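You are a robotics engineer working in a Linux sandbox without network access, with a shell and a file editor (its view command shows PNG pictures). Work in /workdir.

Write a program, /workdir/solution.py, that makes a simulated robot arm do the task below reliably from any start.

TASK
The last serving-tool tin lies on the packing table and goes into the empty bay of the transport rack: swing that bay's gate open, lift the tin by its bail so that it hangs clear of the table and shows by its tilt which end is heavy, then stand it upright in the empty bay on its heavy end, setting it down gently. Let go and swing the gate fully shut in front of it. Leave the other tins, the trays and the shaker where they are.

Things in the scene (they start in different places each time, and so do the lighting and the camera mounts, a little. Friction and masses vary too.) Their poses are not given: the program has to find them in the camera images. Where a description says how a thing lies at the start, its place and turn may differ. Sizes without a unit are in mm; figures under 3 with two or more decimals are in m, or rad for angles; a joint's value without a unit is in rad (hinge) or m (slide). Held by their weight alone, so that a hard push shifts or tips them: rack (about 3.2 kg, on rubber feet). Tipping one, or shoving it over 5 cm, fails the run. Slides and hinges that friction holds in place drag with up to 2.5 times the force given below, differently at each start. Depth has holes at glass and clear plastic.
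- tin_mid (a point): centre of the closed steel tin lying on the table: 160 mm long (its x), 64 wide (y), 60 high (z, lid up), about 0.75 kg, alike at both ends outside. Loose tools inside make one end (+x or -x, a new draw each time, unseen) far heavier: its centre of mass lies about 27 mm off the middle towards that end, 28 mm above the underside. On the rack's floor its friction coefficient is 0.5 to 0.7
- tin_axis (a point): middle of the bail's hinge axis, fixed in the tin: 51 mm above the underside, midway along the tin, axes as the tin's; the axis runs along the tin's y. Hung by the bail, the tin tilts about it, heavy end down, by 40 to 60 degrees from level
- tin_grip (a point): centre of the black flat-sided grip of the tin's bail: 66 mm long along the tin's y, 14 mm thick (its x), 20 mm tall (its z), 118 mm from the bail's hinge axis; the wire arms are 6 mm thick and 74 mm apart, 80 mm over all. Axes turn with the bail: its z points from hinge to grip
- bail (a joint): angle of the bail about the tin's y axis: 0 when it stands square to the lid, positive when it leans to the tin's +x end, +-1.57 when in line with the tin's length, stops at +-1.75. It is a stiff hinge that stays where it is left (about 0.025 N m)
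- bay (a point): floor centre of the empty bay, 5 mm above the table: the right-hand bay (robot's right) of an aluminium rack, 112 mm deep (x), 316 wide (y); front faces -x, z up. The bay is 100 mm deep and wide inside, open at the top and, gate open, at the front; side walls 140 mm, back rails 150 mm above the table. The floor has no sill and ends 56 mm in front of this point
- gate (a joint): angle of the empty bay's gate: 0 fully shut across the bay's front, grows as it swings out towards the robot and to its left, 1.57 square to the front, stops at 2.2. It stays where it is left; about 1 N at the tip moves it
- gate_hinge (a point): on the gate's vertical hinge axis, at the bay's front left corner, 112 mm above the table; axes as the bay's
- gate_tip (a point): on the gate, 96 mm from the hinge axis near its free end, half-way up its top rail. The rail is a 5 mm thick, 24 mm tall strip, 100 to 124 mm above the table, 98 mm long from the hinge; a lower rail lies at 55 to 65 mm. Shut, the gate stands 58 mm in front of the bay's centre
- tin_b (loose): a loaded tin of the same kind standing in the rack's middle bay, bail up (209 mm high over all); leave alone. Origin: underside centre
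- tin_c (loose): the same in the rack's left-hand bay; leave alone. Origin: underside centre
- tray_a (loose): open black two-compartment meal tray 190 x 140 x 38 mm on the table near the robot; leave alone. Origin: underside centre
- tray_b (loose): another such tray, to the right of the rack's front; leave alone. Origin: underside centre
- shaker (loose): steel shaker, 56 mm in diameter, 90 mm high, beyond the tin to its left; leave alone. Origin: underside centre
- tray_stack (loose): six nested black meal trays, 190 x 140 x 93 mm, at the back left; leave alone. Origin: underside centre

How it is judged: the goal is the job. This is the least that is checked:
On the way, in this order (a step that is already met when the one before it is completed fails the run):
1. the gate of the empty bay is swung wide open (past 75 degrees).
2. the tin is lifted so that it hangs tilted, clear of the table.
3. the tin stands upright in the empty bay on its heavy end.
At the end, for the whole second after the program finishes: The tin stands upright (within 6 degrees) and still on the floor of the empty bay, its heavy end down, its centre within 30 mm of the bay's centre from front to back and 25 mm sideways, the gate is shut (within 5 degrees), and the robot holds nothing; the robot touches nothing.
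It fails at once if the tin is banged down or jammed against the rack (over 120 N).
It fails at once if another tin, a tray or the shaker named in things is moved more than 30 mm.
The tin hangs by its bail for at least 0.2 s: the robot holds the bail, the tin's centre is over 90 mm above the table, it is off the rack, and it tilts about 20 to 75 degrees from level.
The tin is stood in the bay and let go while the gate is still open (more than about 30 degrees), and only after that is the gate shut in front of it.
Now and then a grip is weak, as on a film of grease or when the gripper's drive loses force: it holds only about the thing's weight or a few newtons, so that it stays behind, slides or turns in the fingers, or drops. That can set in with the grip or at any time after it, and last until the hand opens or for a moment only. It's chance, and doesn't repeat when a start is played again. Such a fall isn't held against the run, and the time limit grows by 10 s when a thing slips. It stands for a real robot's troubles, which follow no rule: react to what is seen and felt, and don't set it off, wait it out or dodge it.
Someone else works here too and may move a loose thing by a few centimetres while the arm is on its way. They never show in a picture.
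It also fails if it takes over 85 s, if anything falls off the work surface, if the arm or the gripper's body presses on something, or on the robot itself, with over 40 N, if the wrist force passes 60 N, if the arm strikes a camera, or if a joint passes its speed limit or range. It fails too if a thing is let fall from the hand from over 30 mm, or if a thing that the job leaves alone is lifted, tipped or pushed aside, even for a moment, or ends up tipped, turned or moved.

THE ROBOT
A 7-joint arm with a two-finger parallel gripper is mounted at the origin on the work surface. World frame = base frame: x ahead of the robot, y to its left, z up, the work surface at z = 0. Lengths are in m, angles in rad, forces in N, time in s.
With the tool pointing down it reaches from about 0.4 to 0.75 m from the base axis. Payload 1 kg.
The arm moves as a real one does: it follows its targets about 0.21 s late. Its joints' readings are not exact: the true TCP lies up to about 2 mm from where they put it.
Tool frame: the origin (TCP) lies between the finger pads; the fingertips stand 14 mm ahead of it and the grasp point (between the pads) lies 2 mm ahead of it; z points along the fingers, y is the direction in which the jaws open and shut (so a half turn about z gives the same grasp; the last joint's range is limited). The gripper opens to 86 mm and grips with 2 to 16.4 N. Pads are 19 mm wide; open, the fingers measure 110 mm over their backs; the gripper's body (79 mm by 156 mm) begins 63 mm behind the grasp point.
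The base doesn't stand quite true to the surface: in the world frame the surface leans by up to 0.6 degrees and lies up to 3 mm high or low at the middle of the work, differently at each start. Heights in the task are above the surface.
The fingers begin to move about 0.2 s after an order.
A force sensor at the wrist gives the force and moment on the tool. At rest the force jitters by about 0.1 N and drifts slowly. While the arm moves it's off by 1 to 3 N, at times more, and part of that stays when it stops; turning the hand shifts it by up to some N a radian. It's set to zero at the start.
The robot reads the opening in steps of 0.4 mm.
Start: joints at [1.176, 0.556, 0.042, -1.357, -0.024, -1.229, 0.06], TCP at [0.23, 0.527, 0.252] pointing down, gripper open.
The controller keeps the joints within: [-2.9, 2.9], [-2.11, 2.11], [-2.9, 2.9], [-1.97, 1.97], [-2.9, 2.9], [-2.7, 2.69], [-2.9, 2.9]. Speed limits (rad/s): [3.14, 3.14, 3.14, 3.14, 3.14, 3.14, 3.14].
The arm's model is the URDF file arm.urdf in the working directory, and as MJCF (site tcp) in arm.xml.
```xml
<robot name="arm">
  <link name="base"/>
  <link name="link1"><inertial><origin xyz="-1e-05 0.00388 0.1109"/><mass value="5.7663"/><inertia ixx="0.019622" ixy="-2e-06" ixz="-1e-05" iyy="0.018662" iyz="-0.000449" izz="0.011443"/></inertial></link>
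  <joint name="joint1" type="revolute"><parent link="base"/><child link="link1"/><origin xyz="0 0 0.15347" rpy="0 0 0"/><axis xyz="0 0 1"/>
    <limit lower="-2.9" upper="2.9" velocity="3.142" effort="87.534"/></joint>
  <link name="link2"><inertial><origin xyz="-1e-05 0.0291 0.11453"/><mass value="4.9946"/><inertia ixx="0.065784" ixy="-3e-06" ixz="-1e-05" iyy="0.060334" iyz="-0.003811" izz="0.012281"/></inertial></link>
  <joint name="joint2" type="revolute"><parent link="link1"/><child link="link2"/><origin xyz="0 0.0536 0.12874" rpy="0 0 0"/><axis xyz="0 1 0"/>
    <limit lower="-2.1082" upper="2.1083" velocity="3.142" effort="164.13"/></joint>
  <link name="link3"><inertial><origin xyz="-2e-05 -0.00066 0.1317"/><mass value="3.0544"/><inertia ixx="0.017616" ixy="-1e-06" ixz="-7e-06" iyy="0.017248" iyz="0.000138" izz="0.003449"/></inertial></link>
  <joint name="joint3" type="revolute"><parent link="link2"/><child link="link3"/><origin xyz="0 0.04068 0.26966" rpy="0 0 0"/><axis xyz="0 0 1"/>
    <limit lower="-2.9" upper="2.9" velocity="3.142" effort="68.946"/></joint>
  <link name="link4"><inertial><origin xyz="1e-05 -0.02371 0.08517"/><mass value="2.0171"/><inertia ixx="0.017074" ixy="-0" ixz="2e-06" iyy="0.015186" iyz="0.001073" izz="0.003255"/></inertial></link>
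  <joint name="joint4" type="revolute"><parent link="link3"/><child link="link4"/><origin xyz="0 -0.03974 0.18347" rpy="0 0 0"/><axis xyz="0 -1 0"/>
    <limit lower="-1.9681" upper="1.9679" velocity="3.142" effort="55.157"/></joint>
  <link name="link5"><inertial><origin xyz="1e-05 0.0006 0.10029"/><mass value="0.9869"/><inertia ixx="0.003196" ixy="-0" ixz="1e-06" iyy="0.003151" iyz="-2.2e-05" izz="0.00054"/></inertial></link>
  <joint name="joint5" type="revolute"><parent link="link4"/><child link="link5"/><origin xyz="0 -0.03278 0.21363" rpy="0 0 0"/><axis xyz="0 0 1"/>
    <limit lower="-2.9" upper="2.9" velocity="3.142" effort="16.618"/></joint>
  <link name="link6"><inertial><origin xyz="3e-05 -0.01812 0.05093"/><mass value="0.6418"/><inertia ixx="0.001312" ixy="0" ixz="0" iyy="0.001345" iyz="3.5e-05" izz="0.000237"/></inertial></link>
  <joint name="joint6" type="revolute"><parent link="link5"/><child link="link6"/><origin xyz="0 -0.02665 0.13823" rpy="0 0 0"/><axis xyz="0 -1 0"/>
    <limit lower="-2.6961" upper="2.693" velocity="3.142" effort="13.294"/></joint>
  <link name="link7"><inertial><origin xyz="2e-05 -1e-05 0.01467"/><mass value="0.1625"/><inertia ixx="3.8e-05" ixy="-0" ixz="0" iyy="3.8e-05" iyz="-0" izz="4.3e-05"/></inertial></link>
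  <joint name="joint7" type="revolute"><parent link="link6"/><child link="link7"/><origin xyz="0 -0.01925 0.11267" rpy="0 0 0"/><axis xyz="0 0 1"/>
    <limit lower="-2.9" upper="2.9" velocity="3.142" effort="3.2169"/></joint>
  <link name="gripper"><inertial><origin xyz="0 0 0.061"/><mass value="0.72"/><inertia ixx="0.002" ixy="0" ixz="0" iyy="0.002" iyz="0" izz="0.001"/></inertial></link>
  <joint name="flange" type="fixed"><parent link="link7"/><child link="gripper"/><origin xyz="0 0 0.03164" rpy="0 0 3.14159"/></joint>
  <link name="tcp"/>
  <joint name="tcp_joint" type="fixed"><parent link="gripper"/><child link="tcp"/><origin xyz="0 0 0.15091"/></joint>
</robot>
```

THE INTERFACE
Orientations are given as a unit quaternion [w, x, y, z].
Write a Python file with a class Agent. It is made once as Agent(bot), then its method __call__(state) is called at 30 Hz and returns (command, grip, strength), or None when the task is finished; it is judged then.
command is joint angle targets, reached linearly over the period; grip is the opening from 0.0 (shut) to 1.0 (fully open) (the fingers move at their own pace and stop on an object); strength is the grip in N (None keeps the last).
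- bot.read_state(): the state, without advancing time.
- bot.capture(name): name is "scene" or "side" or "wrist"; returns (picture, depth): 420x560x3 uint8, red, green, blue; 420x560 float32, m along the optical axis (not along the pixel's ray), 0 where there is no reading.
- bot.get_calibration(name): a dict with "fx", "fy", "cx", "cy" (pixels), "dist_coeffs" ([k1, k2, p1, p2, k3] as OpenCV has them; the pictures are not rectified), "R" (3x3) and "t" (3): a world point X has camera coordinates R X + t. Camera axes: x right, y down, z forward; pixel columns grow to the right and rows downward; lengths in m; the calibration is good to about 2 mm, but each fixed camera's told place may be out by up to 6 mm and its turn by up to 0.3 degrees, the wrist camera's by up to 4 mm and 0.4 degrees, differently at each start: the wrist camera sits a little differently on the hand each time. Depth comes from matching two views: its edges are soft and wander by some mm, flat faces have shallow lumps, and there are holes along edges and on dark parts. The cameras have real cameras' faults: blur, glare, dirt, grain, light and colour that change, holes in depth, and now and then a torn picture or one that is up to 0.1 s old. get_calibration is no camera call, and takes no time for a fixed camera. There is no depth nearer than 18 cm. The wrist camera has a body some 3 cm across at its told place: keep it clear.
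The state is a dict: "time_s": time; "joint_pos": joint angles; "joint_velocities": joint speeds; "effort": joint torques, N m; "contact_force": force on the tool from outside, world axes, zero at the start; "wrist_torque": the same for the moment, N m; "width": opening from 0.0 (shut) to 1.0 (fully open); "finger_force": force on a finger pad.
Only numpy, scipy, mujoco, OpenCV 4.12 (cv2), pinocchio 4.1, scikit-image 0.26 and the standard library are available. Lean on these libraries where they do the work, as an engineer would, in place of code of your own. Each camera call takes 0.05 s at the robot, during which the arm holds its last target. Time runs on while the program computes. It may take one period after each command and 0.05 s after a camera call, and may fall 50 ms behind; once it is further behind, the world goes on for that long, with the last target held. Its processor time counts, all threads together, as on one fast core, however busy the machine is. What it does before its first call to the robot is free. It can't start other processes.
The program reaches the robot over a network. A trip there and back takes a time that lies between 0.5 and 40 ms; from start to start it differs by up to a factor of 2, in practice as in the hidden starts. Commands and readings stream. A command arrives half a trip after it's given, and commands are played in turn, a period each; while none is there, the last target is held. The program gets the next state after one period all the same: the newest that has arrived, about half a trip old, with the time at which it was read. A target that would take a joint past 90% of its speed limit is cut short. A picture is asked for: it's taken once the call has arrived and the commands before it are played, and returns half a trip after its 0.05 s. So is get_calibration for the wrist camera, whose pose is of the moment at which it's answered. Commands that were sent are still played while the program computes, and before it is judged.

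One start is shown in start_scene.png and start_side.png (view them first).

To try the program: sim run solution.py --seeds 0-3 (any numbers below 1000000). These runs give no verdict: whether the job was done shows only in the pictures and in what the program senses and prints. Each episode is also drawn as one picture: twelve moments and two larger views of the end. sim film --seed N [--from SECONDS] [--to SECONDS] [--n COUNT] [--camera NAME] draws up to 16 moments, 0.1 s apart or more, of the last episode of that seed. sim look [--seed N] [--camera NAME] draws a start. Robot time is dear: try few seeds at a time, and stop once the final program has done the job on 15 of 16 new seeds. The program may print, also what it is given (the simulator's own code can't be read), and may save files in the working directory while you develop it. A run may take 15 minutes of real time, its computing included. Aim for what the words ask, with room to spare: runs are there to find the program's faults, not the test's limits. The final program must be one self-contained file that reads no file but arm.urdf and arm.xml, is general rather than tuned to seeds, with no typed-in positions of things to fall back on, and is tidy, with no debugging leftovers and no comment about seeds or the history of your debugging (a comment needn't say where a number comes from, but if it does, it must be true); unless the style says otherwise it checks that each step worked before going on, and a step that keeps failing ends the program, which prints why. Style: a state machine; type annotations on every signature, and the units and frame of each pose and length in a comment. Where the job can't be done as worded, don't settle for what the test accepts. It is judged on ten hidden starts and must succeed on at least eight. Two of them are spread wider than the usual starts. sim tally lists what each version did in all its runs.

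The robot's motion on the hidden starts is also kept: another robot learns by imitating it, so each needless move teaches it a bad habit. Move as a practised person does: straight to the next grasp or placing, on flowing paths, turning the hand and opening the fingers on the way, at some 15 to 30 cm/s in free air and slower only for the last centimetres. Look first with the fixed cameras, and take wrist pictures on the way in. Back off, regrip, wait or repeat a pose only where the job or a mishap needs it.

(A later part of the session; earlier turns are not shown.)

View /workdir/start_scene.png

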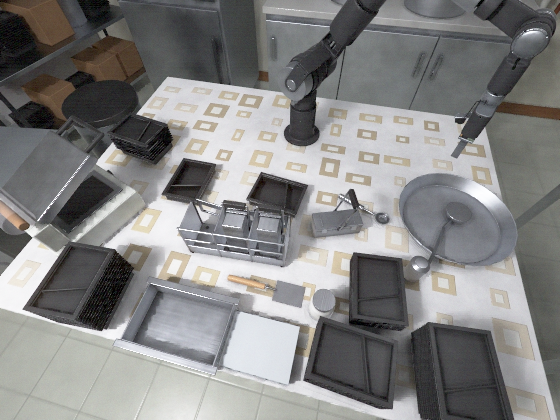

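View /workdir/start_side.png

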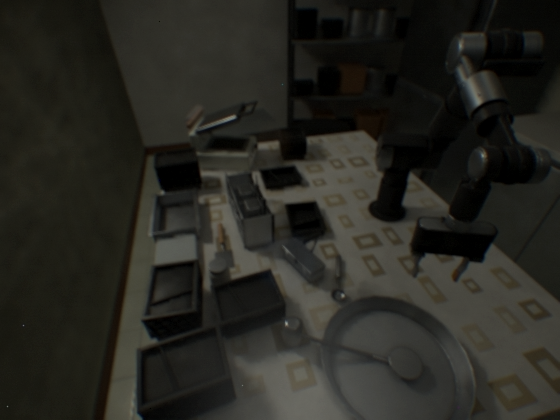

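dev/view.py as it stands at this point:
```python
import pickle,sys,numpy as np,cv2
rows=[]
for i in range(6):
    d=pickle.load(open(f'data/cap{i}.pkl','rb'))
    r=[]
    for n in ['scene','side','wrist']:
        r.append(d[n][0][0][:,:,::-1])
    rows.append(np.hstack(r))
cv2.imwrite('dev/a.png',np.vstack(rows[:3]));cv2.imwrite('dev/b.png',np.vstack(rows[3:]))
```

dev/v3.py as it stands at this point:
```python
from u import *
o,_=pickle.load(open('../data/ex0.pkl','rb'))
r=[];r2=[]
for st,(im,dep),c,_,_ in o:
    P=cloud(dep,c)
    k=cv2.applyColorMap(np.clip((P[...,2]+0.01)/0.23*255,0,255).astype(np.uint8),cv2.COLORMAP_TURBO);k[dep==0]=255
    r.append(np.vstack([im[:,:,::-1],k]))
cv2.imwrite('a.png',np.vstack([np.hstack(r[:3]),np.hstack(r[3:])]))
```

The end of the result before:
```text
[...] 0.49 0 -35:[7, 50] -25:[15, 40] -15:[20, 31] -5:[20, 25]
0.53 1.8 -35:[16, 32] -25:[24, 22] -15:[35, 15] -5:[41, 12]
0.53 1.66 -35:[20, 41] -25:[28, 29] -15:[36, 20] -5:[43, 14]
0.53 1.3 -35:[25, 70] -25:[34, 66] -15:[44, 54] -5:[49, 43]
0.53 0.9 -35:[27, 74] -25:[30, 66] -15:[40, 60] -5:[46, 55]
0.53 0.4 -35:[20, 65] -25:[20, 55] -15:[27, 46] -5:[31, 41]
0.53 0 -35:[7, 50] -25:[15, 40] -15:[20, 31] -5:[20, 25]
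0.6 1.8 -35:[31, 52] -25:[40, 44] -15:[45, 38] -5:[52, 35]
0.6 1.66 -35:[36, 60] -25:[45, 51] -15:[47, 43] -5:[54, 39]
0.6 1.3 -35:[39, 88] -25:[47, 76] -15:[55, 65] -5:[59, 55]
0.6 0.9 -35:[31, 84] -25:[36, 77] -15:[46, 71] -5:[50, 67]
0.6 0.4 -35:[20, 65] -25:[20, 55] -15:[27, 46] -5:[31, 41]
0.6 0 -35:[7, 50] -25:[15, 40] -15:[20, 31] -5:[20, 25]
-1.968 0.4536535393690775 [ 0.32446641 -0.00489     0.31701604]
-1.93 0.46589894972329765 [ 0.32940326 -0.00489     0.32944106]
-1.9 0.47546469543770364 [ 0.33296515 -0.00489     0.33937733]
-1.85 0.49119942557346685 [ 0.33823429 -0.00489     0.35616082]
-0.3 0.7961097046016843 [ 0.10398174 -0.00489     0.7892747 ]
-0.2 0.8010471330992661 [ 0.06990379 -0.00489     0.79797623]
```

```bash
cd /workdir; cat > solution.py <<'E'
"""Stand the last tin on its heavy end in the rack's empty bay, and shut the gate on it.

Units: m, rad, N, s. Frames:
  world  the robot's base frame.
  level  world x and y, with z the height above the table as seen in one picture.
  bay    origin on the table under the empty bay's centre; x into the rack, y left, z up.
  tin    origin in the middle of the bail's hinge axis; x along the tin, z through the lid.
  bail   the same origin and y; z from the hinge to the grip.
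A hand pose is a 6-vector in the world frame: TCP x, y, z (m); yaw, the heading of the tool's
x axis, where the wrist camera sits (rad, not wrapped); and the x and y parts of the rotation
vector that tilts the tool away from straight down (rad).
"""
from __future__ import annotations

from collections import Counter, deque
from dataclasses import dataclass, replace
from enum import Enum, auto
from typing import Any, Callable, Generator

import cv2
import mujoco
import numpy as np
from scipy.optimize import least_squares
from scipy.spatial.transform import Rotation

Array = np.ndarray
Command = tuple[Array, float, float]  # joint targets (rad), opening (0 to 1), grip (N)
Steps = Generator[None, None, Any]    # yields once per control period

PERIOD = 1 / 30  # s
UP = np.array([0.0, 0.0, 1.0])

# Arm and hand, m.
SHOULDER_HEIGHT = 0.282
WRIST_TO_TCP = 0.295
WRIST_REACH = (0.470, 0.790)  # least and greatest distance from shoulder to wrist
JAW_SPAN = 0.086
FINGER_HALF = 0.010           # half the thickness of the shut fingertips
FULL_GRIP = 16.4              # N
LAST_JOINT_RANGE = 2.75       # rad, short of its limit

# Boxes are rows of centre x, y, z and half sizes x, y, z, in m.
TIN_BODY = np.array([[0, 0, -0.021, 0.080, 0.032, 0.030]])  # tin frame
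BAIL_LENGTH = 0.118
BAIL_BOXES = np.array([[0, 0, BAIL_LENGTH, 0.007, 0.033, 0.010],  # bail frame
                       [0, 0.037, 0.060, 0.003, 0.003, 0.061],
                       [0, -0.037, 0.060, 0.003, 0.003, 0.061]])
HINGE_HEIGHT = 0.051  # above the tin's underside
HALF_LENGTH = 0.080
TIN_WEIGHT = 7.4      # N

BAY_PITCH = 0.104
FLOOR_HEIGHT = 0.005
WALLS_Y = BAY_PITCH * (np.arange(4) - 0.5)
RACK_BOXES = np.array(  # bay frame: side walls, front posts, back rails, the two other gates
    [[0, y, 0.072, 0.052, 0.002, 0.068] for y in WALLS_Y]
    + [[-0.058, y, 0.072, 0.004, 0.004, 0.068] for y in WALLS_Y[1:]]
    + [[0.053, BAY_PITCH, 0.077, 0.003, 0.158, 0.073],
       [-0.058, 1.5 * BAY_PITCH, 0.090, 0.0025, BAY_PITCH, 0.034]])
STORED_TINS = np.array(  # bay frame: the bodies and the grips of the other two tins
    [[0, k * BAY_PITCH, 0.085, 0.030, 0.032, 0.080] for k in (1, 2)]
    + [[-0.021, k * BAY_PITCH, 0.150, 0.007, 0.040, 0.064] for k in (1, 2)])
GATE_HINGE = np.array([-0.058, 0.052])  # bay frame
GATE_HALF = 0.0025                      # half the rail's thickness

# The plan. Heights are the TCP's above the table, m; speeds are in m/s.
GATE_WORK_HEIGHT = 0.124
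TRAVEL_HEIGHT = 0.265
CARRY_HEIGHT = 0.370
CARRY_LANE = -0.135  # bay x at which the hanging tin passes in front of the rack
GATE_OPEN = 1.68     # rad
FAST, MEDIUM, SLOW, CREEP = 0.28, 0.15, 0.07, 0.015
TURN_SPEED = 1.7     # rad/s
MAX_TRIES = 4


def wrap(angle: float) -> float:
    return (angle + np.pi) % (2 * np.pi) - np.pi


def turn(axis: int, angle: float) -> Array:
    """Rotation matrix about a coordinate axis (0, 1, 2 for x, y, z)."""
    i, j = (axis + 1) % 3, (axis + 2) % 3
    matrix = np.eye(3)
    matrix[i, i] = matrix[j, j] = np.cos(angle)
    matrix[j, i] = np.sin(angle)
    matrix[i, j] = -matrix[j, i]
    return matrix


def box_distance(points: Array, boxes: Array) -> Array:
    """Signed distance (m) from each point to the nearest of the boxes, in their frame."""
    excess = np.abs(points[:, None] - boxes[:, :3]) - boxes[:, 3:]
    outside = np.maximum(excess, 0)
    deepest = np.maximum(np.maximum(excess[..., 0], excess[..., 1]), excess[..., 2])
    return (np.sqrt(np.einsum("nbk,nbk->nb", outside, outside)) + np.minimum(deepest, 0)).min(1)


def thin(points: Array, count: int) -> Array:
    """At most `count` of the points, evenly picked."""
    if len(points) <= count:
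        return points
    return points[np.linspace(0, len(points) - 1, count).astype(int)]


# ------------------------------------------------------------------------------- the things

@dataclass(frozen=True)
class Rack:
    x: float            # the empty bay's centre, world, m
    y: float
    yaw: float          # heading of the bay's x axis, world, rad
    table: float = 0.0  # world z of the table there, m

    def to_bay(self, points: Array) -> Array:
        """Level frame to bay frame, m."""
        return (points - [self.x, self.y, 0]) @ turn(2, self.yaw)

    def to_world(self, x: float, y: float, z: float) -> Array:
        """Bay frame to world frame, m."""
        return turn(2, self.yaw) @ [x, y, z] + [self.x, self.y, self.table]

    def by_gate(self, angle: float, radius: float, ahead: float, height: float) -> Array:
        """World point `radius` along the gate at `angle` and `ahead` to its outer side, m."""
        sin, cos = np.sin(angle), np.cos(angle)
        x, y = GATE_HINGE + radius * np.array([-sin, -cos]) + ahead * np.array([-cos, sin])
        return self.to_world(x, y, height)


@dataclass(frozen=True)
class Tin:
    """Level frame: hinge x, y, z (m); yaw, roll, pitch (+x end down) and the bail's lean (rad).

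    The lean is about the hinge axis from the vertical, so it is pitch plus the bail's angle.
    """
    values: Array

    @property
    def hinge(self) -> Array:
        return self.values[:3]

    @property
    def yaw(self) -> float:
        return self.values[3]

    @property
    def pitch(self) -> float:
        return self.values[5]

    @property
    def lean(self) -> float:
        return self.values[6]

    def axes(self, about_hinge: float) -> Array:
        """The tin's axes for its pitch, or the bail's for its lean, as columns."""
        return turn(2, self.yaw) @ turn(0, self.values[4]) @ turn(1, about_hinge)

    def grip(self, lean: float) -> Array:
        """Centre of the grip with the bail at this lean, level frame, m."""
        return self.hinge + BAIL_LENGTH * self.axes(lean)[:, 2]

    def centre(self) -> Array:
        return self.hinge + self.axes(self.pitch) @ TIN_BODY[0, :3]

    def body_distance(self, points: Array) -> Array:
        return box_distance((points - self.hinge) @ self.axes(self.pitch), TIN_BODY)

    def bail_distance(self, points: Array) -> Array:
        return box_distance((points - self.hinge) @ self.axes(self.lean), BAIL_BOXES)

    def distance(self, points: Array) -> Array:
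        return np.minimum(self.body_distance(points), self.bail_distance(points))

    def with_value(self, index: int, value: float) -> Tin:
        values = self.values.copy()
        values[index] = value
        return Tin(values)


# ------------------------------------------------------------------------------- perception

@dataclass(frozen=True)
class View:
    points: Array  # level frame, m: what stands above the table
    plane: Array   # world z of the table is plane @ (x, y, 1), m
    tcp: Array     # world position of the TCP when the picture was taken, m

    def table(self, point: Array) -> float:
        """World z of the table under a point, m."""
        return float(self.plane @ [point[0], point[1], 1.0])


class Camera:
    """Turns a depth picture into points in the camera's frame."""

    def __init__(self, calibration: dict[str, Any], stride: int) -> None:
        c = calibration
        self.stride, self.focal = stride, c["fx"]
        self.axes = np.asarray(c["R"]).T               # world from camera, at the start
        self.origin = -self.axes @ np.asarray(c["t"])  # world, m, at the start
        matrix = np.array([[c["fx"], 0, c["cx"]], [0, c["fy"], c["cy"]], [0, 0, 1]])
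        rows, columns = np.mgrid[:420:stride, :560:stride]
        pixels = np.stack([columns, rows], -1).reshape(-1, 1, 2).astype(np.float32)
        rays = cv2.undistortPoints(pixels, matrix, np.asarray(c["dist_coeffs"]))[:, 0]
        self.rays = np.c_[rays, np.ones(len(rays), np.float32)]

    def points(self, depth: Array) -> Array:
        """Camera frame, m, without the smeared pixels along steps in depth."""
        kernel = np.ones((3, 3), np.uint8)
        step = cv2.dilate(depth, kernel) - cv2.erode(np.where(depth > 0, depth, np.inf), kernel)
        every = np.s_[::self.stride, ::self.stride]
        depth, step = depth[every].ravel(), step[every].ravel()
        good = (depth > 0) & (step < 14 * depth / self.focal)
        return self.rays[good] * depth[good, None]


def level(points: Array, tcp: Array) -> View | None:
    """Find the table among world points, and measure their heights from it."""
    radius = np.hypot(points[:, 0], points[:, 1])
    points = points[(points[:, 0] > 0.1) & (radius > 0.2) & (radius < 0.92)]
    low = thin(points[np.abs(points[:, 2]) < 0.035], 1500)
    if len(low) < 200:
        return None
    design = np.c_[low[:, :2], np.ones(len(low))]
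    plane = np.array([0, 0, np.percentile(low[:, 2], 35)])
    for band in (0.010, 0.006, 0.004, 0.003):
        near = np.abs(design @ plane - low[:, 2]) < band
        plane = np.linalg.lstsq(design[near], low[near, 2], rcond=None)[0]
    points[:, 2] -= points[:, :2] @ plane[:2] + plane[2]
    return View(points[points[:, 2] > 0.02], plane, tcp)


class Grid:
    """A map of the table in world x and y, for coarse searches."""
    CELL = 0.006  # m
    CORNER = np.array([0.1, -0.75])  # world, m
    SHAPE = (140, 250)

    @classmethod
    def cells(cls, points: Array) -> tuple[Array, Array]:
        index = np.rint((points[:, :2] - cls.CORNER) / cls.CELL).astype(int)
        return tuple(np.clip(index, 0, np.array(cls.SHAPE) - 1).T)

    @classmethod
    def heights(cls, points: Array) -> Array:
        """The greatest height in each cell, m."""
        image = np.zeros(cls.SHAPE, np.float32)
        np.maximum.at(image, cls.cells(points), points[:, 2].astype(np.float32))
        return image

    @classmethod
    def search(cls, mask: Array, weights: Callable[[Array], Array], reach: float, yaws: Array,
               count: int) -> list[tuple[float, float, float]]:
        """The best places (world x, y in m, and yaw) for a footprint of radius `reach`.

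        `weights` scores points of the footprint's own frame for being set in `mask`.
        """
        half = int(reach / cls.CELL)
        offsets = np.mgrid[-half:half + 1, -half:half + 1].transpose(1, 2, 0) * cls.CELL
        mask = mask.astype(np.float32)
        scores = np.array([cv2.filter2D(mask, -1, weights(offsets @ turn(2, yaw)[:2, :2]),
                                        borderType=cv2.BORDER_CONSTANT) for yaw in yaws])
        best, found = scores.max(0), []
        for _ in range(count):
            i, j = np.unravel_index(best.argmax(), best.shape)
            x, y = cls.CORNER + cls.CELL * np.array([i, j])
            found.append((x, y, yaws[scores[:, i, j].argmax()]))
            best[max(i - 10, 0):i + 11, max(j - 10, 0):j + 11] = -np.inf
        return found


def rack_footprint(xy: Array) -> Array:
    """Weights for tall things around the rack's middle bay; xy in m."""
    x, y = np.abs(xy[..., 0]), xy[..., 1]
    weights = -1.0 * ((x < 0.095) & (np.abs(y) < 0.195))
    weights[(x < 0.068) & (np.abs(y) < 0.168)] = 1
    weights[(x < 0.040) & (np.abs(y + BAY_PITCH) < 0.040)] = -2
    return weights.astype(np.float32)


def lid_footprint(xy: Array) -> Array:
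    """Weights for things at the height of the lying tin's lid; xy in m."""
    x, y = np.abs(xy[..., 0]), np.abs(xy[..., 1])
    return (2.0 * ((x < 0.082) & (y < 0.034)) - ((x < 0.104) & (y < 0.056))).astype(np.float32)


def fit_rack(points: Array, guess: Rack, gates: tuple[float, ...], noise: float) -> Rack | None:
    """Fit the rack's frame to the points within each of the `gates` (m) in turn."""
    rack = guess
    points = points[points[:, 2] < 0.153]
    points = thin(points[np.hypot(points[:, 0] - rack.x, points[:, 1] - rack.y) < 0.3], 2500)
    for gate in gates:
        local = rack.to_bay(points)
        distance = box_distance(local, RACK_BOXES)
        near = thin(points[(distance < gate) & (distance < box_distance(local, STORED_TINS))], 300)
        if len(near) < 80:
            return None
        fit = least_squares(lambda v: box_distance(Rack(*v).to_bay(near), RACK_BOXES),
                            [rack.x, rack.y, rack.yaw], loss="soft_l1", f_scale=noise,
                            x_scale=[0.01, 0.01, 0.1], ftol=1e-3, max_nfev=10)
        rack = Rack(*fit.x)
    return rack if np.median(np.abs(fit.fun)) < 2 * noise else None


def find_rack(points: Array) -> Rack | None:
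    tall = Grid.heights(points[points[:, 2] < 0.23]) > 0.115
    x, y, yaw = Grid.search(tall, rack_footprint, 0.22, np.radians(np.arange(-60, 61, 6)), 1)[0]
    guess = Rack(x + BAY_PITCH * np.sin(yaw), y - BAY_PITCH * np.cos(yaw), yaw)
    return fit_rack(points, guess, (0.02, 0.012), 0.003)


def gate_angle(points: Array, rack: Rack) -> float | None:
    """The gate's angle (rad), from the bearing of its top rail about the hinge."""
    local = rack.to_bay(points[(points[:, 2] > 0.095) & (points[:, 2] < 0.132)])
    x, y = (local[:, :2] - GATE_HINGE).T
    radius, bearing = np.hypot(x, y), np.arctan2(-x, -y)
    bearing = bearing[(radius > 0.035) & (radius < 0.092) & (bearing > -0.2) & (bearing < 2.35)]
    if len(bearing) < 8:
        return None
    angles = np.arange(0, 2.25, 0.02)
    peak = angles[(np.abs(bearing - angles[:, None]) < 0.08).sum(1).argmax()]
    rail = bearing[np.abs(bearing - peak) < 0.14]
    return float(np.median(rail)) if len(rail) >= 8 else None


LYING = [0, 1, 3, 6]       # which of a Tin's values a fit may change
BODY = [0, 1, 2, 3, 4, 5]
FREE = [0, 1, 2, 3, 4, 5, 6]


def fit_tin(points: Array, tin: Tin, free: list[int], gates: tuple[float, ...],
            noise: float) -> Tin:
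    """Fit the tin to the points within each of the `gates` (m) in turn."""
    measure = Tin.distance if 6 in free else Tin.body_distance
    scale = np.array([0.01, 0.01, 0.01, 0.1, 0.1, 0.1, 0.1])[free]
    for gate in gates:
        near = thin(points[measure(tin, points) < gate], 500)
        if len(near) < 20:
            break
        start = tin.values

        def moved(step: Array) -> Tin:
            values = start.copy()
            values[free] += (step - 1) * scale
            return Tin(values)

        fit = least_squares(lambda step: np.r_[measure(moved(step), near), 0.0005 * (step - 1)],
                            np.ones(len(free)), loss="soft_l1", f_scale=noise, ftol=1e-3,
                            max_nfev=10)
        tin = moved(fit.x)
    return tin


def aim_bail(points: Array, tin: Tin) -> Tin:
    """Turn the bail to where most points lie at the grip's distance from the hinge."""
    x, y, z = ((points - tin.hinge) @ tin.axes(0.0)).T
    bearing = np.arctan2(x, z)[(np.abs(np.hypot(x, z) - BAIL_LENGTH - 0.004) < 0.02)
                               & (np.abs(y) < 0.042)]
    leans = tin.pitch + np.linspace(-1.75, 1.75, 71)
    votes = np.exp(-((bearing - leans[:, None]) / 0.08) ** 2).sum(1)
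    return tin.with_value(6, leans[votes.argmax()])


def support(points: Array, tin: Tin, tolerance: float) -> tuple[int, int]:
    """How many of the points lie on the tin's body, and how many on its bail."""
    return (int((np.abs(tin.body_distance(points)) < tolerance).sum()),
            int((tin.bail_distance(points) < tolerance).sum()))


def around(points: Array, centre: Array, radius: float) -> Array:
    """The points above the trays' rims and within `radius` (m) of `centre` in x and y."""
    near = np.hypot(*(points[:, :2] - centre[:2]).T) < radius
    return thin(points[near & (points[:, 2] > 0.043)], 3000)


def find_lying_tin(points: Array) -> Tin | None:
    """Search the whole table for a lid with a bail above it."""
    lid = Grid.heights(points[np.abs(points[:, 2] - 0.060) < 0.009]) > 0
    for x, y, yaw in Grid.search(lid, lid_footprint, 0.12, np.radians(np.arange(0, 180, 10)), 4):
        tin = Tin(np.array([x, y, HINGE_HEIGHT, yaw, 0, 0, 0]))
        near = around(points, tin.hinge, 0.16)
        tin = fit_tin(near, aim_bail(near, tin), LYING, (0.012,), 0.003)
        body, bail = support(near, tin, 0.007)
        if body > 120 and bail > 12:
            return tin
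    return None


def find_fallen_tin(points: Array) -> Tin | None:
    """Fit the tin, lying or on end, to points that the rest of the scene does not explain."""
    count, labels = cv2.connectedComponents(
        cv2.dilate((Grid.heights(points) > 0).astype(np.uint8), np.ones((3, 3), np.uint8)))
    if count < 2:
        return None
    labels = labels[Grid.cells(points)]
    blob = points[labels == np.bincount(labels).argmax()]
    points = thin(around(points, np.median(blob, 0), 0.2), 700)
    if len(points) < 100:
        return None
    guesses = []
    for height, pitches in ((0.060, (0,)), (0.090, (0, 0.25, -0.25)), (0.162, (1.57, -1.57))):
        top = blob[np.abs(blob[:, 2] - height) < 0.016]
        if len(top) < 30:
            continue
        (x, y), (length, width), degrees = cv2.minAreaRect(top[:, :2].astype(np.float32))
        yaw = np.radians(degrees) + (np.pi / 2 if width > length else 0)
        for pitch in pitches:
            on_end = abs(pitch) > 1
            centre = [x, y, np.median(top[:, 2]) - (HALF_LENGTH if on_end else 0.030)]
            for heading in (yaw, yaw + np.pi / 2) if on_end else (yaw,):
                hinge = centre - turn(2, heading) @ turn(1, pitch) @ TIN_BODY[0, :3]
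                guesses.append(Tin(np.r_[hinge, heading, 0, pitch, 0]))
    fits = [fit_tin(points, aim_bail(points, fit_tin(points, guess, BODY, (0.025,), 0.002)),
                    FREE, (0.015, 0.008), 0.002) for guess in guesses]
    best = max(fits, key=lambda tin: (np.abs(tin.distance(points)) < 0.004).sum(), default=None)
    if best is None:
        return None
    body, bail = support(points, best, 0.005)
    return best if body > 0.3 * len(points) and bail > 10 else None


def find_hanging_tin(points: Array, hinge: Array, yaw: float) -> Tin | None:
    """Fit the tin below the hand; its x axis is turned to point at its lower end."""
    points = points[np.linalg.norm(points - hinge, axis=1) < 0.11]
    points = thin(points[np.abs((points - hinge) @ turn(2, yaw)[:, 1]) < 0.055], 1200)
    if len(points) < 150:
        return None
    guesses = [Tin(np.r_[hinge, heading, 0, pitch, 0]) for heading in (yaw, yaw + np.pi)
               for pitch in (0.15, 0.45, 0.7, 0.9, 1.1, 1.35, 1.57)]
    tin = min(guesses, key=lambda t: np.minimum(np.abs(t.body_distance(points)), 0.02).sum())
    tin = fit_tin(points, tin, BODY, (0.02, 0.006), 0.001)
    return tin if support(points, tin, 0.003)[0] > 0.4 * len(points) else None


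# ----------------------------------------------------------------------------------- motion

def hand_pose(position: Array, yaw: float, tilt: Array = np.zeros(3)) -> Array:
    """A hand pose from a world position (m), a yaw and a level rotation vector (rad)."""
    return np.r_[position, yaw, tilt[:2]]


class Arm:
    """Kinematics."""

    def __init__(self) -> None:
        self.model = mujoco.MjModel.from_xml_path("arm.xml")
        self.data = mujoco.MjData(self.model)
        self.lower, self.upper = (self.model.jnt_range + [0.02, -0.02]).T

    def forward(self, joints: Array) -> tuple[Array, Array]:
        """World position (m) and axes of the tool."""
        self.data.qpos[:] = joints
        mujoco.mj_kinematics(self.model, self.data)
        return self.data.site_xpos[0].copy(), self.data.site_xmat[0].reshape(3, 3).copy()

    @staticmethod
    def tool_axes(pose: Array) -> Array:
        """Axes of the tool at a hand pose, leaned just enough to keep the wrist in reach."""
        axes = (Rotation.from_rotvec([pose[4], pose[5], 0]).as_matrix()
                @ turn(2, pose[3]) @ np.diag([1.0, -1.0, -1.0]))
        to_shoulder = SHOULDER_HEIGHT * UP - pose[:3]
        span = np.linalg.norm(to_shoulder)
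        reach = np.linalg.norm(to_shoulder + WRIST_TO_TCP * axes[:, 2])
        sides = np.array([reach, np.clip(reach, *WRIST_REACH)])
        now, wanted = np.arccos(np.clip(
            (span ** 2 + WRIST_TO_TCP ** 2 - sides ** 2) / (2 * span * WRIST_TO_TCP), -1, 1))
        normal = np.cross(to_shoulder, -axes[:, 2])
        lean = (wanted - now) * normal / np.linalg.norm(normal)
        return Rotation.from_rotvec(lean).as_matrix() @ axes

    def inverse(self, pose: Array, joints: Array) -> Array:
        """Joint angles near `joints` for a hand pose, with the elbow kept upright."""
        goal, jacobian = self.tool_axes(pose), np.zeros((6, 7))
        for _ in range(3):
            position, axes = self.forward(joints)
            mujoco.mj_comPos(self.model, self.data)
            mujoco.mj_jacSite(self.model, self.data, jacobian[:3], jacobian[3:], 0)
            error = np.r_[pose[:3] - position, Rotation.from_matrix(goal @ axes.T).as_rotvec()]
            posture = -0.02 * joints[2] * np.eye(7)[2]
            step = posture + jacobian.T @ np.linalg.solve(
                jacobian @ jacobian.T + 1e-5 * np.eye(6), error - jacobian @ posture)
            joints = np.clip(joints + step, self.lower, self.upper)
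        return joints


@dataclass
class Stroke:
    """One movement: `path` maps progress (0 to 1) to a change of hand pose. Times in s."""
    path: Callable[[float], Array]
    cruise: float  # when it starts to slow down
    ramp: float    # time to speed up, and to slow down
    age: float = 0.0

    def offset(self) -> Array:
        def covered(time: float) -> float:
            u = min(max(time / self.ramp, 0.0), 1.0)
            return self.ramp * (u ** 3 - u ** 4 / 2) + max(time - self.ramp, 0.0)

        return self.path((covered(self.age) - covered(self.age - self.cruise)) / self.cruise)


class Trajectory:
    """The commanded hand pose: a sum of strokes, which blend where they overlap in time."""

    def __init__(self, pose: Array) -> None:
        self.strokes: list[Stroke] = []
        self.base = self.pose = self.goal = pose

    def add(self, path: Callable[[float], Array], speed: float, ramp: float) -> Stroke:
        """Start along `path` (progress to hand pose), taking up any gap from the last goal."""
        start, gap = self.goal, path(0.0) - self.goal
        steps = np.diff([path(u) - (1 - u) * gap for u in np.linspace(0, 1, 9)], axis=0)
        cruise = max(np.linalg.norm(steps[:, :3], axis=1).sum() / speed,
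                     np.linalg.norm(steps[:, 3:], axis=1).sum() / TURN_SPEED, 2 * PERIOD)
        self.strokes.append(Stroke(lambda u: path(u) - (1 - u) * gap - start, cruise, ramp))
        self.goal = path(1.0)
        return self.strokes[-1]

    def advance(self) -> Array:
        for stroke in list(self.strokes):
            stroke.age += PERIOD
            if stroke.age >= stroke.cruise + stroke.ramp:
                self.base = self.base + stroke.path(1.0)
                self.strokes.remove(stroke)
        self.pose = self.base + sum(stroke.offset() for stroke in self.strokes)
        return self.pose


# ---------------------------------------------------------------------------- state machine

class State(Enum):
    SURVEY = auto()
    OPEN_GATE = auto()
    GRASP = auto()
    LIFT = auto()
    CARRY = auto()
    STAND = auto()
    SHUT_GATE = auto()
    RECOVER = auto()
    DONE = auto()


class Mishap(Exception):
    """A step did not work; the machine goes on in state `then`."""

    def __init__(self, reason: str, then: State) -> None:
        super().__init__(reason)
        self.then = then


class Agent:
    def __init__(self, bot: Any) -> None:
        self.bot, self.arm = bot, Arm()
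        self.cameras = {name: Camera(bot.get_calibration(name), stride)
                        for name, stride in (("scene", 1), ("side", 1), ("wrist", 2))}
        self.sensed = bot.read_state()
        self.joints = np.array(self.sensed["joint_pos"])
        position, axes = self.arm.forward(self.joints)
        wrist = self.cameras["wrist"]
        self.mount = axes.T @ (wrist.origin - position), axes.T @ wrist.axes  # tool frame, m
        tilt = np.cross(-UP, axes[:, 2])
        self.trajectory = Trajectory(hand_pose(position, np.arctan2(axes[1, 0], axes[0, 0]), tilt))
        self.opening, self.strength = JAW_SPAN, FULL_GRIP  # m, N
        self.forces: deque[Array] = deque(maxlen=12)       # world, N
        self.state = State.SURVEY
        self.holding = False
        self.rack: Rack | None = None
        self.gate = 0.0                # rad
        self.tin: Tin | None = None
        self.tin_table = 0.0           # world z of the table under the tin, m
        self.fixtures = np.zeros(Grid.SHAPE, np.float32)  # heights of all but tin and rack, m
        self.heavy_side = 0.0          # heading of the heavy end less the hand's yaw, rad
        self.machine = self.run()

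    def __call__(self, state: dict[str, Any]) -> Command | None:
        self.sensed = state
        self.forces.append(np.asarray(state["contact_force"]))
        try:
            next(self.machine)
        except StopIteration:
            return None
        wanted = self.arm.inverse(self.trajectory.advance(), self.joints) - self.joints
        self.joints = self.joints + wanted / max(1.0, np.abs(wanted).max() / (2.5 * PERIOD))
        return self.joints, self.opening / JAW_SPAN, self.strength

    def run(self) -> Steps:
        handlers = {State.SURVEY: self.survey, State.OPEN_GATE: self.open_gate,
                    State.GRASP: self.grasp, State.LIFT: self.lift, State.CARRY: self.carry,
                    State.STAND: self.stand, State.SHUT_GATE: self.shut_gate,
                    State.RECOVER: self.recover}
        failures: Counter[State] = Counter()
        while self.state is not State.DONE:
            try:
                self.state = yield from handlers[self.state]()
            except Mishap as mishap:
                failures[self.state] += 1
                print(f"{self.sensed['time_s']:.1f} s, {self.state.name}: {mishap}")
                if failures[self.state] >= MAX_TRIES:
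                    print(f"Giving up: {self.state.name} failed {MAX_TRIES} times.")
                    return
                self.state = mishap.then
        print("The tin stands on its heavy end in the bay, and the gate is shut.")

    # ------------------------------------------------------------------------------ sensing

    def tcp(self) -> Array:
        """Measured TCP position, world, m."""
        return self.arm.forward(self.sensed["joint_pos"])[0]

    def width(self) -> float:
        """Measured opening, m."""
        return self.sensed["width"] * JAW_SPAN

    def force(self, samples: int = 3) -> Array:
        """Mean of the latest forces on the tool, world, N."""
        return np.mean(list(self.forces)[-samples:], axis=0)

    def look(self, name: str) -> View:
        camera = self.cameras[name]
        for _ in range(3):
            before = self.bot.read_state()
            depth = self.bot.capture(name)[1]
            after = self.sensed = self.bot.read_state()
            # The picture dates from one camera call before the latest reading.
            share = min(0.05 / max(after["time_s"] - before["time_s"], 1e-3), 1.0)
            tcp, tool = self.arm.forward(share * np.asarray(before["joint_pos"])
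                                         + (1 - share) * np.asarray(after["joint_pos"]))
            origin, axes = camera.origin, camera.axes
            if name == "wrist":
                origin, axes = tcp + tool @ self.mount[0], tool @ self.mount[1]
            view = level(camera.points(depth) @ axes.T + origin, tcp)
            if view is not None:
                return view
        raise Mishap(f"the {name} camera does not show the table", self.state)

    def see_rack(self, view: View) -> Rack | None:
        rack = fit_rack(view.points, self.rack, (0.025, 0.006), 0.001)
        return rack and replace(rack, table=view.table([rack.x, rack.y]))

    def see_gate(self) -> tuple[View, Rack, float]:
        """A wrist picture of the rack, with the gate's angle (rad) in it."""
        for _ in range(2):
            view = self.look("wrist")
            rack = self.see_rack(view)
            angle = rack and gate_angle(view.points, rack)
            if angle is not None:
                return view, rack, angle
        raise Mishap("the wrist camera does not find the gate", self.state)

    def off_fixtures(self, points: Array, margin: float) -> Array:
        """The points that belong neither to the rack nor to the other things first seen."""
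        points = points[(points[:, 2] > 0.043)
                        & (points[:, 2] > self.fixtures[Grid.cells(points)] + 0.015)]
        points = thin(points, 4000)
        local = self.rack.to_bay(points)
        gate = (local - [*GATE_HINGE, 0]) @ turn(2, -self.gate)
        return points[(box_distance(local, np.r_[RACK_BOXES, STORED_TINS]) > margin)
                      & (box_distance(gate, np.array([[0, -0.05, 0.09, 0.004, 0.05, 0.035]]))
                         > margin)]

    def see_resting_tin(self) -> None:
        """Refine the pose of the tin, which may have been moved since it was last seen."""
        view = self.look("wrist")
        points = around(self.off_fixtures(view.points, 0.006), self.tin.hinge, 0.19)
        tin = fit_tin(points, self.tin, BODY, (0.05,), 0.004)
        tin = fit_tin(points, aim_bail(points, tin), FREE, (0.012, 0.005), 0.001)
        body, bail = support(points, tin, 0.003)
        if body < 150 or bail < 30:
            raise Mishap("the tin is not where it was", State.RECOVER)
        self.tin, self.tin_table = tin, float(np.clip(view.table(tin.hinge), -0.008, 0.008))

    def see_held_tin(self) -> tuple[View, Tin]:
        for _ in range(3):
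            view = self.look("wrist")
            hinge = view.tcp - (view.table(view.tcp) + BAIL_LENGTH) * UP
            tin = find_hanging_tin(view.points, hinge, self.trajectory.pose[3] + np.pi / 2)
            if tin is not None:
                return view, tin
        raise Mishap("the tin is not below the hand", State.RECOVER)

    # ------------------------------------------------------------------------------- moving

    def tick(self) -> Steps:
        """One period, watching for a lost bail and for a knock."""
        yield
        if self.holding and self.width() < 0.007:
            self.halt()
            raise Mishap("the bail slipped out of the fingers", State.RECOVER)
        if np.linalg.norm(self.force(2)) > 25:
            self.halt()
            self.trajectory.add(lambda u, start=self.trajectory.goal: start + 0.02 * u * np.eye(6)[2],
                                SLOW, 0.15)
            while self.trajectory.strokes:
                yield
            raise Mishap("the hand ran into something", self.state)

    def halt(self) -> None:
        """Drop all strokes and stay where the hand really is."""
        self.trajectory = Trajectory(np.r_[self.tcp(), self.trajectory.pose[3:]])

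    def follow(self, path: Callable[[float], Array], speed: float, ramp: float = 0.4) -> Steps:
        """Move along a path; returns as it starts to slow down, so the next stroke blends in."""
        stroke = self.trajectory.add(path, speed, ramp)
        while stroke.age < stroke.cruise:
            yield from self.tick()

    def go(self, pose: Array, speed: float, ramp: float = 0.4) -> Steps:
        start = self.trajectory.goal
        yield from self.follow(lambda u: start + u * (pose - start), speed, ramp)

    def rise(self, z: float, speed: float = FAST) -> Steps:
        """Straight up to world height `z` (m), if the hand is lower."""
        pose = self.trajectory.goal.copy()
        if pose[2] < z - 0.005:
            pose[2] = z
            yield from self.go(pose, speed)

    def until(self, done: Callable[[], bool], limit: float) -> Steps:
        """Let the strokes run until `done`, for at most `limit` s; returns whether it was."""
        for _ in range(round(limit / PERIOD)):
            if done():
                return True
            yield from self.tick()
        return done()

    def arrive(self, within: float) -> Steps:
        """Wait until the hand is `within` (m) of the last stroke's end."""
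        yield from self.until(
            lambda: np.linalg.norm(self.tcp() - self.trajectory.goal[:3]) < within, 1.2)

    def feel(self, pose: Array, speed: float, touched: Callable[[], bool]) -> Steps:
        """Move towards `pose`, stopping on touch; returns whether there was one."""
        start = self.trajectory.goal
        stroke = self.trajectory.add(lambda u: start + u * (pose - start), speed, 0.2)
        if (yield from self.until(touched, stroke.cruise + 0.6)):
            self.halt()
            return True
        return False

    def reachable_yaws(self, yaw: float, position: Array, period: float) -> list[float]:
        """Of yaw plus any number of periods, those the last joint allows at `position`."""
        bearing = np.arctan2(position[1], position[0])
        yaws = [wrap(yaw) + k * period for k in range(-2, 3)]
        return [y for y in yaws if abs(y - bearing) < LAST_JOINT_RANGE]

    # ------------------------------------------------------------------------------- states

    def survey(self) -> Steps:
        """Find the rack, its gate and the tin with the fixed cameras."""
        scene, side = self.look("scene"), self.look("side")
        both = np.r_[scene.points, side.points]
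        self.rack = find_rack(scene.points)
        if self.rack is None:
            raise Mishap("the rack is not to be seen", State.SURVEY)
        self.gate = max(gate_angle(scene.points, self.rack) or 0.0, 0.0)
        both = both[both[:, 2] < 0.23]
        x, y, _ = self.rack.to_bay(both).T
        both = both[(np.abs(x) > 0.075) | (np.abs(y - BAY_PITCH) > 0.175)]
        self.tin = find_lying_tin(both)
        if self.tin is None:
            raise Mishap("the tin is not to be seen", State.SURVEY)
        x, y, _ = self.rack.to_bay(both).T
        fixed = (self.tin.distance(both) > 0.025) & (np.hypot(x + 0.058, y - 0.052) > 0.12)
        self.fixtures = cv2.dilate(cv2.medianBlur(Grid.heights(both[fixed]), 3),
                                   np.ones((3, 3), np.uint8))
        yield from self.tick()
        return State.OPEN_GATE

    def open_gate(self) -> Steps:
        """Put the shut fingers down behind the gate and sweep it open."""
        def behind(angle: float, gap: float, height: float) -> Array:
            position = self.rack.by_gate(angle, 0.074, -(GATE_HALF + FINGER_HALF + gap), height)
            # Turning with the gate keeps the hand's body and camera off the stored tins.
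            yaw = self.rack.yaw - 1.80 - 0.50 * angle
            return hand_pose(position, max(yaw, np.arctan2(position[1], position[0]) - 2.75))

        self.opening = 0.0
        yield from self.rise(TRAVEL_HEIGHT - 0.03)
        yield from self.go(behind(self.gate, 0.012, TRAVEL_HEIGHT), FAST, 0.6)
        yield from self.go(behind(self.gate, 0.012, 0.185), SLOW * 1.5, 0.5)
        _, rack, self.gate = self.see_gate()
        self.rack = replace(rack, table=float(np.clip(rack.table, -0.008, 0.008)))
        start = self.gate
        yield from self.go(behind(start, 0.012, 0.160), MEDIUM, 0.25)
        yield from self.go(behind(start, 0.012, GATE_WORK_HEIGHT), SLOW * 1.5, 0.25)
        yield from self.until(lambda: not self.trajectory.strokes, 0.12)
        yield from self.go(behind(start + 0.05, 0.0, GATE_WORK_HEIGHT), SLOW, 0.25)
        yield from self.follow(lambda u: behind(start + 0.05 + u * (GATE_OPEN - start - 0.05),
                                                0.0, GATE_WORK_HEIGHT), 0.11, 0.3)
        yield from self.until(lambda: not self.trajectory.strokes, 0.25)
        yield from self.go(behind(GATE_OPEN, 0.008, 0.230), MEDIUM * 1.3, 0.3)
        yield from self.until(lambda: self.tcp()[2] > 0.195, 0.5)
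        self.gate = self.see_gate()[2]
        if self.gate < 1.48:
            raise Mishap(f"the gate is open only {np.degrees(self.gate):.0f} degrees",
                         State.OPEN_GATE)
        return State.GRASP

    def grasp(self) -> Steps:
        """Take the bail's grip from above, across its flat sides."""
        def over_grip(back: float) -> Array:
            tin = self.tin
            along = tin.axes(np.clip(tin.lean, -0.45, 0.45))[:, 2]
            position = tin.grip(tin.lean) + self.tin_table * UP + back * along
            heading = yaw + wrap(2 * (tin.yaw + np.pi / 2 - yaw)) / 2
            return hand_pose(position, heading, np.cross(UP, along))

        # Of the two ways round, take the one that needs least turning, now and with the tin.
        finals = self.reachable_yaws(self.rack.yaw + np.pi / 2, self.rack.to_world(0, 0, 0), np.pi)
        yaw = min(self.reachable_yaws(self.tin.yaw + np.pi / 2, self.tin.hinge, np.pi),
                  key=lambda y: abs(y - self.trajectory.goal[3]) + 2 * np.abs(y - np.array(finals)).max())
        self.opening, self.strength = 0.060, FULL_GRIP
        hover = over_grip(0.115)
        hover[2] = max(hover[2], TRAVEL_HEIGHT)
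        yield from self.rise(TRAVEL_HEIGHT - 0.02)
        yield from self.go(hover, FAST, 0.6)
        yield from self.go(over_grip(0.060), SLOW * 1.3, 0.5)
        self.see_resting_tin()
        yield from self.go(over_grip(0.035), MEDIUM, 0.25)
        yield from self.go(over_grip(-0.002), SLOW * 1.3, 0.25)
        yield from self.arrive(0.005)
        self.opening = 0.0
        yield from self.until(lambda: self.width() < 0.03 and self.sensed["finger_force"] > 8, 0.9)
        yield from self.until(lambda: False, 0.1)
        if not 0.010 < self.width() < 0.020:
            raise Mishap(f"the fingers shut to {1000 * self.width():.0f} mm, not on the grip",
                         State.RECOVER)
        self.holding = True
        return State.LIFT

    def lift(self) -> Steps:
        """Lift the tin until it hangs, and read from its tilt which end is heavy."""
        tin, yaw = self.tin, self.trajectory.goal[3]
        above = tin.hinge + (self.tin_table + BAIL_LENGTH) * UP
        yield from self.go(hand_pose(above + 0.012 * UP, yaw), SLOW, 0.3)
        yield from self.go(hand_pose(np.r_[above[:2], max(0.27, above[2] + 0.08)], yaw), 0.11)
        yield from self.until(lambda: self.tcp()[2] > self.trajectory.goal[2] - 0.035, 0.5)
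        _, tin = self.see_held_tin()
        if not 0.45 < tin.pitch < 1.3:
            raise Mishap(f"the tin hangs at {np.degrees(tin.pitch):.0f} degrees", State.LIFT)
        self.heavy_side = wrap(tin.yaw - yaw)
        return State.CARRY

    def carry(self) -> Steps:
        """Carry the tin past the rack's front and over the gate, heavy end towards the bay."""
        rack, start = self.rack, self.trajectory.goal
        end = rack.to_world(CARRY_LANE + 0.015, 0.0, CARRY_HEIGHT)
        yaw = self.reachable_yaws(rack.yaw - self.heavy_side, end, 2 * np.pi)[0]
        x, y, _ = rack.to_bay(start[:3])
        yield from self.rise(CARRY_HEIGHT - 0.015, MEDIUM * 1.3)
        if x > CARRY_LANE and y > 0.3:
            corner = rack.to_world(CARRY_LANE, 0.29, CARRY_HEIGHT)
            first, second = np.linalg.norm(corner - start[:3]), np.linalg.norm(end - corner)
            part = start[3] + (yaw - start[3]) * first / (first + second)
            yield from self.go(hand_pose(corner, part), 0.24, 0.6)
        yield from self.go(hand_pose(end, yaw), 0.24, 0.6)
        yield from self.until(lambda: not self.trajectory.strokes, 0.3)
        yield from self.go(hand_pose(rack.to_world(-0.095, 0, CARRY_HEIGHT - 0.035), yaw), SLOW)
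        return State.STAND

    def stand(self) -> Steps:
        """Touch the heavy end's edge down, swing the tin upright about it, and let go."""
        view, tin = self.see_held_tin()
        rack = self.see_rack(view)
        if rack is None:
            raise Mishap("the wrist camera does not find the rack", State.STAND)
        self.rack = rack
        yaw = self.trajectory.goal[3] + wrap(rack.yaw - tin.yaw)
        turned = turn(2, wrap(rack.yaw - tin.yaw))
        # World vectors once the tin is in line with the bay: edge to hinge, and hinge to TCP.
        strut = turned @ tin.axes(tin.pitch) @ [-HALF_LENGTH, 0, HINGE_HEIGHT]
        bail = turned @ (view.tcp - tin.hinge - view.table(tin.hinge) * UP)
        touch = rack.to_world(-0.030, 0, FLOOR_HEIGHT) + strut + bail
        forward = turn(2, rack.yaw)[:, 0]
        glide = UP - 0.5 * forward
        yield from self.go(hand_pose(touch + 0.06 * glide, yaw), MEDIUM, 0.3)
        yield from self.go(hand_pose(touch + 0.008 * glide, yaw), SLOW * 1.3, 0.3)
        hanging = self.force(12)[2]
        if not (yield from self.feel(hand_pose(touch - 0.012 * glide, yaw), CREEP,
                                     lambda: self.force()[2] > hanging + 2.5)):
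            print("no touch")
        start = self.trajectory.goal
        print("touch", self.tcp() - touch, hanging)

        def swing(u: float) -> Array:
            pitch = tin.pitch + u * (np.pi / 2 - tin.pitch)
            hinge = turn(2, rack.yaw) @ turn(1, pitch) @ [-HALF_LENGTH, 0, HINGE_HEIGHT]
            return start + np.r_[hinge - strut, 0, 0, 0]

        yield from self.follow(swing, 0.05, 0.4)
        yield from self.arrive(0.0015)
        _, tin = self.see_held_tin()
        print("stood", np.degrees(tin.pitch), rack.to_bay(tin.centre()))
        self.holding, self.opening = False, 0.040
        yield from self.until(lambda: self.width() > 0.030, 0.8)
        return State.SHUT_GATE

    def shut_gate(self) -> Steps:
        """Put the shut fingers down outside the gate and sweep it against its stop."""
        def outside(angle: float, gap: float, height: float) -> Array:
            position = self.rack.by_gate(angle, 0.084, GATE_HALF + FINGER_HALF + gap, height)
            # At this yaw the hand's body and camera pass between the bails in the rack.
            return hand_pose(position, self.rack.yaw - 0.44)

        yield from self.rise(TRAVEL_HEIGHT - 0.01, MEDIUM * 1.3)
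        self.opening = 0.0
        yield from self.go(outside(self.gate, 0.013, TRAVEL_HEIGHT - 0.01), FAST, 0.5)
        yield from self.go(outside(self.gate, 0.013, 0.190), SLOW * 1.5, 0.5)
        _, rack, self.gate = self.see_gate()
        self.rack = replace(rack, table=float(np.clip(rack.table, -0.008, 0.008)))
        start = self.gate
        yield from self.go(outside(start, 0.013, 0.160), MEDIUM, 0.25)
        yield from self.go(outside(start, 0.013, GATE_WORK_HEIGHT), SLOW * 1.5, 0.25)
        yield from self.until(lambda: not self.trajectory.strokes, 0.12)
        yield from self.go(outside(start - 0.05, 0.0, GATE_WORK_HEIGHT), SLOW, 0.25)
        yield from self.follow(lambda u: outside(start - 0.05 + u * (0.15 - start), 0.0,
                                                 GATE_WORK_HEIGHT), 0.11, 0.3)
        inward = turn(2, self.rack.yaw)[:, 0]
        dragging = self.force(8) @ inward
        yield from self.feel(outside(-0.05, 0.0, GATE_WORK_HEIGHT), CREEP,
                             lambda: self.force() @ inward < dragging - 5)
        yield from self.go(outside(0.0, 0.012, GATE_WORK_HEIGHT + 0.015), SLOW * 1.5, 0.2)
        yield from self.go(outside(0.0, 0.030, 0.230), MEDIUM * 1.3, 0.3)
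        yield from self.arrive(0.01)
        view, rack, self.gate = self.see_gate()
        print("gate", np.degrees(self.gate))
        if self.gate > 0.055:
            raise Mishap(f"the gate is still open {np.degrees(self.gate):.0f} degrees",
                         State.SHUT_GATE)
        return State.DONE

    def recover(self) -> Steps:
        """Open the hand, draw back and look where the tin has come to rest."""
        self.holding, self.opening = False, 0.060
        yield from self.until(lambda: self.width() > 0.035, 0.8)
        yield from self.rise(0.33, MEDIUM)
        yield from self.arrive(0.005)
        self.tin = find_fallen_tin(self.off_fixtures(self.look("wrist").points, 0.008))
        if self.tin is None:
            raise Mishap("the tin is not to be seen", State.RECOVER)
        return State.GRASP
E
cat > dev/t1.py <<'E'
import os,sys,time,pickle,numpy as np
os.chdir('/workdir');sys.path.insert(0,'.')
from solution import *
np.set_printoptions(precision=4,suppress=True,linewidth=150)
def view(dep,c,s): 
    cam=Camera(c,s);t=time.process_time();v=level(cam.points(dep)@cam.axes.T+cam.origin,np.zeros(3));return v,time.process_time()-t
for i in range(6):
    d=pickle.load(open(f'data/cap{i}.pkl','rb'))
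    for k in range(2):
        sc,t0=view(d['scene'][k][1],d['scene_cal'],1);sd,_=view(d['side'][k][1],d['side_cal'],1)
        t=time.process_time();r=find_rack(sc.points);t1=time.process_time()-t
        both=np.r_[sc.points,sd.points];both=both[both[:,2]<.23]
        x,y,_=r.to_bay(both).T;both=both[(np.abs(x)>0.075)|(np.abs(y-BAY_PITCH)>0.175)]
        t=time.process_time();tin=find_lying_tin(both);t2=time.process_time()-t
        print(i,np.array([r.x,r.y,r.yaw]),gate_angle(sc.points,r),tin.values,support(both,tin,.007),np.array([t0,t1,t2]),sc.plane)
    if i==0: r0,tin0=r,tin
o,_=pickle.load(open('data/ex0.pkl','rb'))
for k in (2,3,4,5):
    v,t0=view(o[k][1][1],o[k][2],2);t=time.process_time();r=fit_rack(v.points,r0,(.025,.006),.001);t1=time.process_time()-t
    print(r,gate_angle(v.points,r),t0,t1)
for k in (0,1):
    v,t0=view(o[k][1][1],o[k][2],2);t=time.process_time()
    p=around(v.points,tin0.hinge,.13);tin=fit_tin(p,aim_bail(p,tin0),FREE,(.012,.005),.001);print(tin.values,support(p,tin,.003),time.process_time()-t)
E
OMP_NUM_THREADS=1 python dev/t1.py
```

```text
0 [ 0.5407 -0.1633 -0.1519] -0.013648076787940437 [ 0.5295  0.2602  0.051   2.2569  0.      0.     -0.0706] (1766, 261) [0.0282 0.069  0.0597] [-0.0042  0.0087  0.0095]
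0 [ 0.5395 -0.1636 -0.1602] -0.01395028080851663 [ 0.529   0.2612  0.051   2.2655  0.      0.     -0.0883] (1817, 283) [0.0203 0.1076 0.0931] [-0.0036  0.0101  0.0089]
1 [ 0.6383 -0.1568  0.0283] 0.39729655789266827 [0.5066 0.2036 0.051  2.8801 0.     0.     0.2274] (1813, 218) [0.0406 0.1183 0.0822] [ 0.0138  0.0019 -0.0078]
1 [ 0.6375 -0.1567  0.0283] 0.3674986768900623 [0.5085 0.2038 0.051  2.8885 0.     0.     0.2519] (1818, 236) [0.0262 0.0882 0.0879] [ 0.0123  0.0019 -0.007 ]
2 [ 0.6045 -0.1718 -0.1318] 0.0045223999567583426 [ 0.4947  0.1861  0.051   2.8763  0.      0.     -0.2066] (1489, 182) [0.0268 0.0764 0.0697] [ 0.0026  0.0118 -0.0033]
2 [ 0.6049 -0.171  -0.1264] 0.012324040641895306 [ 0.4937  0.1851  0.051   2.8608  0.      0.     -0.1676] (1483, 193) [0.0254 0.0649 0.0557] [ 0.0023  0.0121 -0.0033]
3 [ 0.609  -0.1287 -0.1171] 0.3911741887332345 [ 0.4828  0.2936  0.051   1.9298  0.      0.     -0.2842] (1977, 230) [0.0251 0.0645 0.058 ] [-0.0082  0.0009  0.0107]
3 [ 0.6088 -0.128  -0.113 ] 0.3921965936135555 [ 0.4826  0.2933  0.051   1.9263  0.      0.     -0.2935] (1940, 225) [0.0172 0.0603 0.058 ] [-0.0075  0.0001  0.0107]
4 [ 0.6219 -0.1501  0.1315] 0.009069564917489274 [ 0.5329  0.203   0.051   0.1447  0.      0.     -0.1273] (1745, 262) [0.0185 0.0615 0.0921] [-0.0059  0.0029  0.0016]
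4 [ 0.6228 -0.1501  0.1374] 0.03594481296712018 [ 0.5322  0.2025  0.051   0.1561  0.      0.     -0.1045] (1747, 255) [0.0262 0.0944 0.0836] [-0.0058  0.0023  0.0015]
5 [ 0.6135 -0.0567 -0.0692] -0.05376260375429343 [0.3811 0.277  0.051  2.9827 0.     0.     0.1862] (1785, 221) [0.0298 0.0664 0.0574] [-0.0013  0.007   0.0047]
5 [ 0.6131 -0.0577 -0.0694] -0.04748605015872659 [0.378  0.2775 0.051  2.9805 0.     0.     0.1683] (1759, 213) [0.018  0.0645 0.0803] [-0.0019  0.0069  0.0049]
Rack(x=np.float64(0.5420400983514095), y=np.float64(-0.1659557177318456), yaw=np.float64(-0.15032870240242244), table=0.0) -0.028179670838156437 0.011744176999999745 0.017833653999999477
Rack(x=np.float64(0.5430010949764141), y=np.float64(-0.16559472436733425), yaw=np.float64(-0.15823305068992985), table=0.0) -0.04607920491876045 0.008821892000000275 0.02177482499999961
Rack(x=np.float64(0.5408069884612351), y=np.float64(-0.16239054429137473), yaw=np.float64(-0.1521597587791107), table=0.0) -0.007334315974178781 0.01055501999999997 0.01596896900000022
Rack(x=np.float64(0.5441123717998639), y=np.float64(-0.16427903011266834), yaw=np.float64(-0.149967960817962), table=0.0) -0.004955617777340623 0.008246567000000482 0.019256281999999736
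[ 0.5286  0.2585  0.0509  2.2588 -0.0012  0.0013 -0.0845] (2438, 476) 0.03546315699999969
[ 0.5262  0.2606  0.0509  2.2702  0.0051  0.0011 -0.1092] (2420, 491) 0.034842690999999704
```

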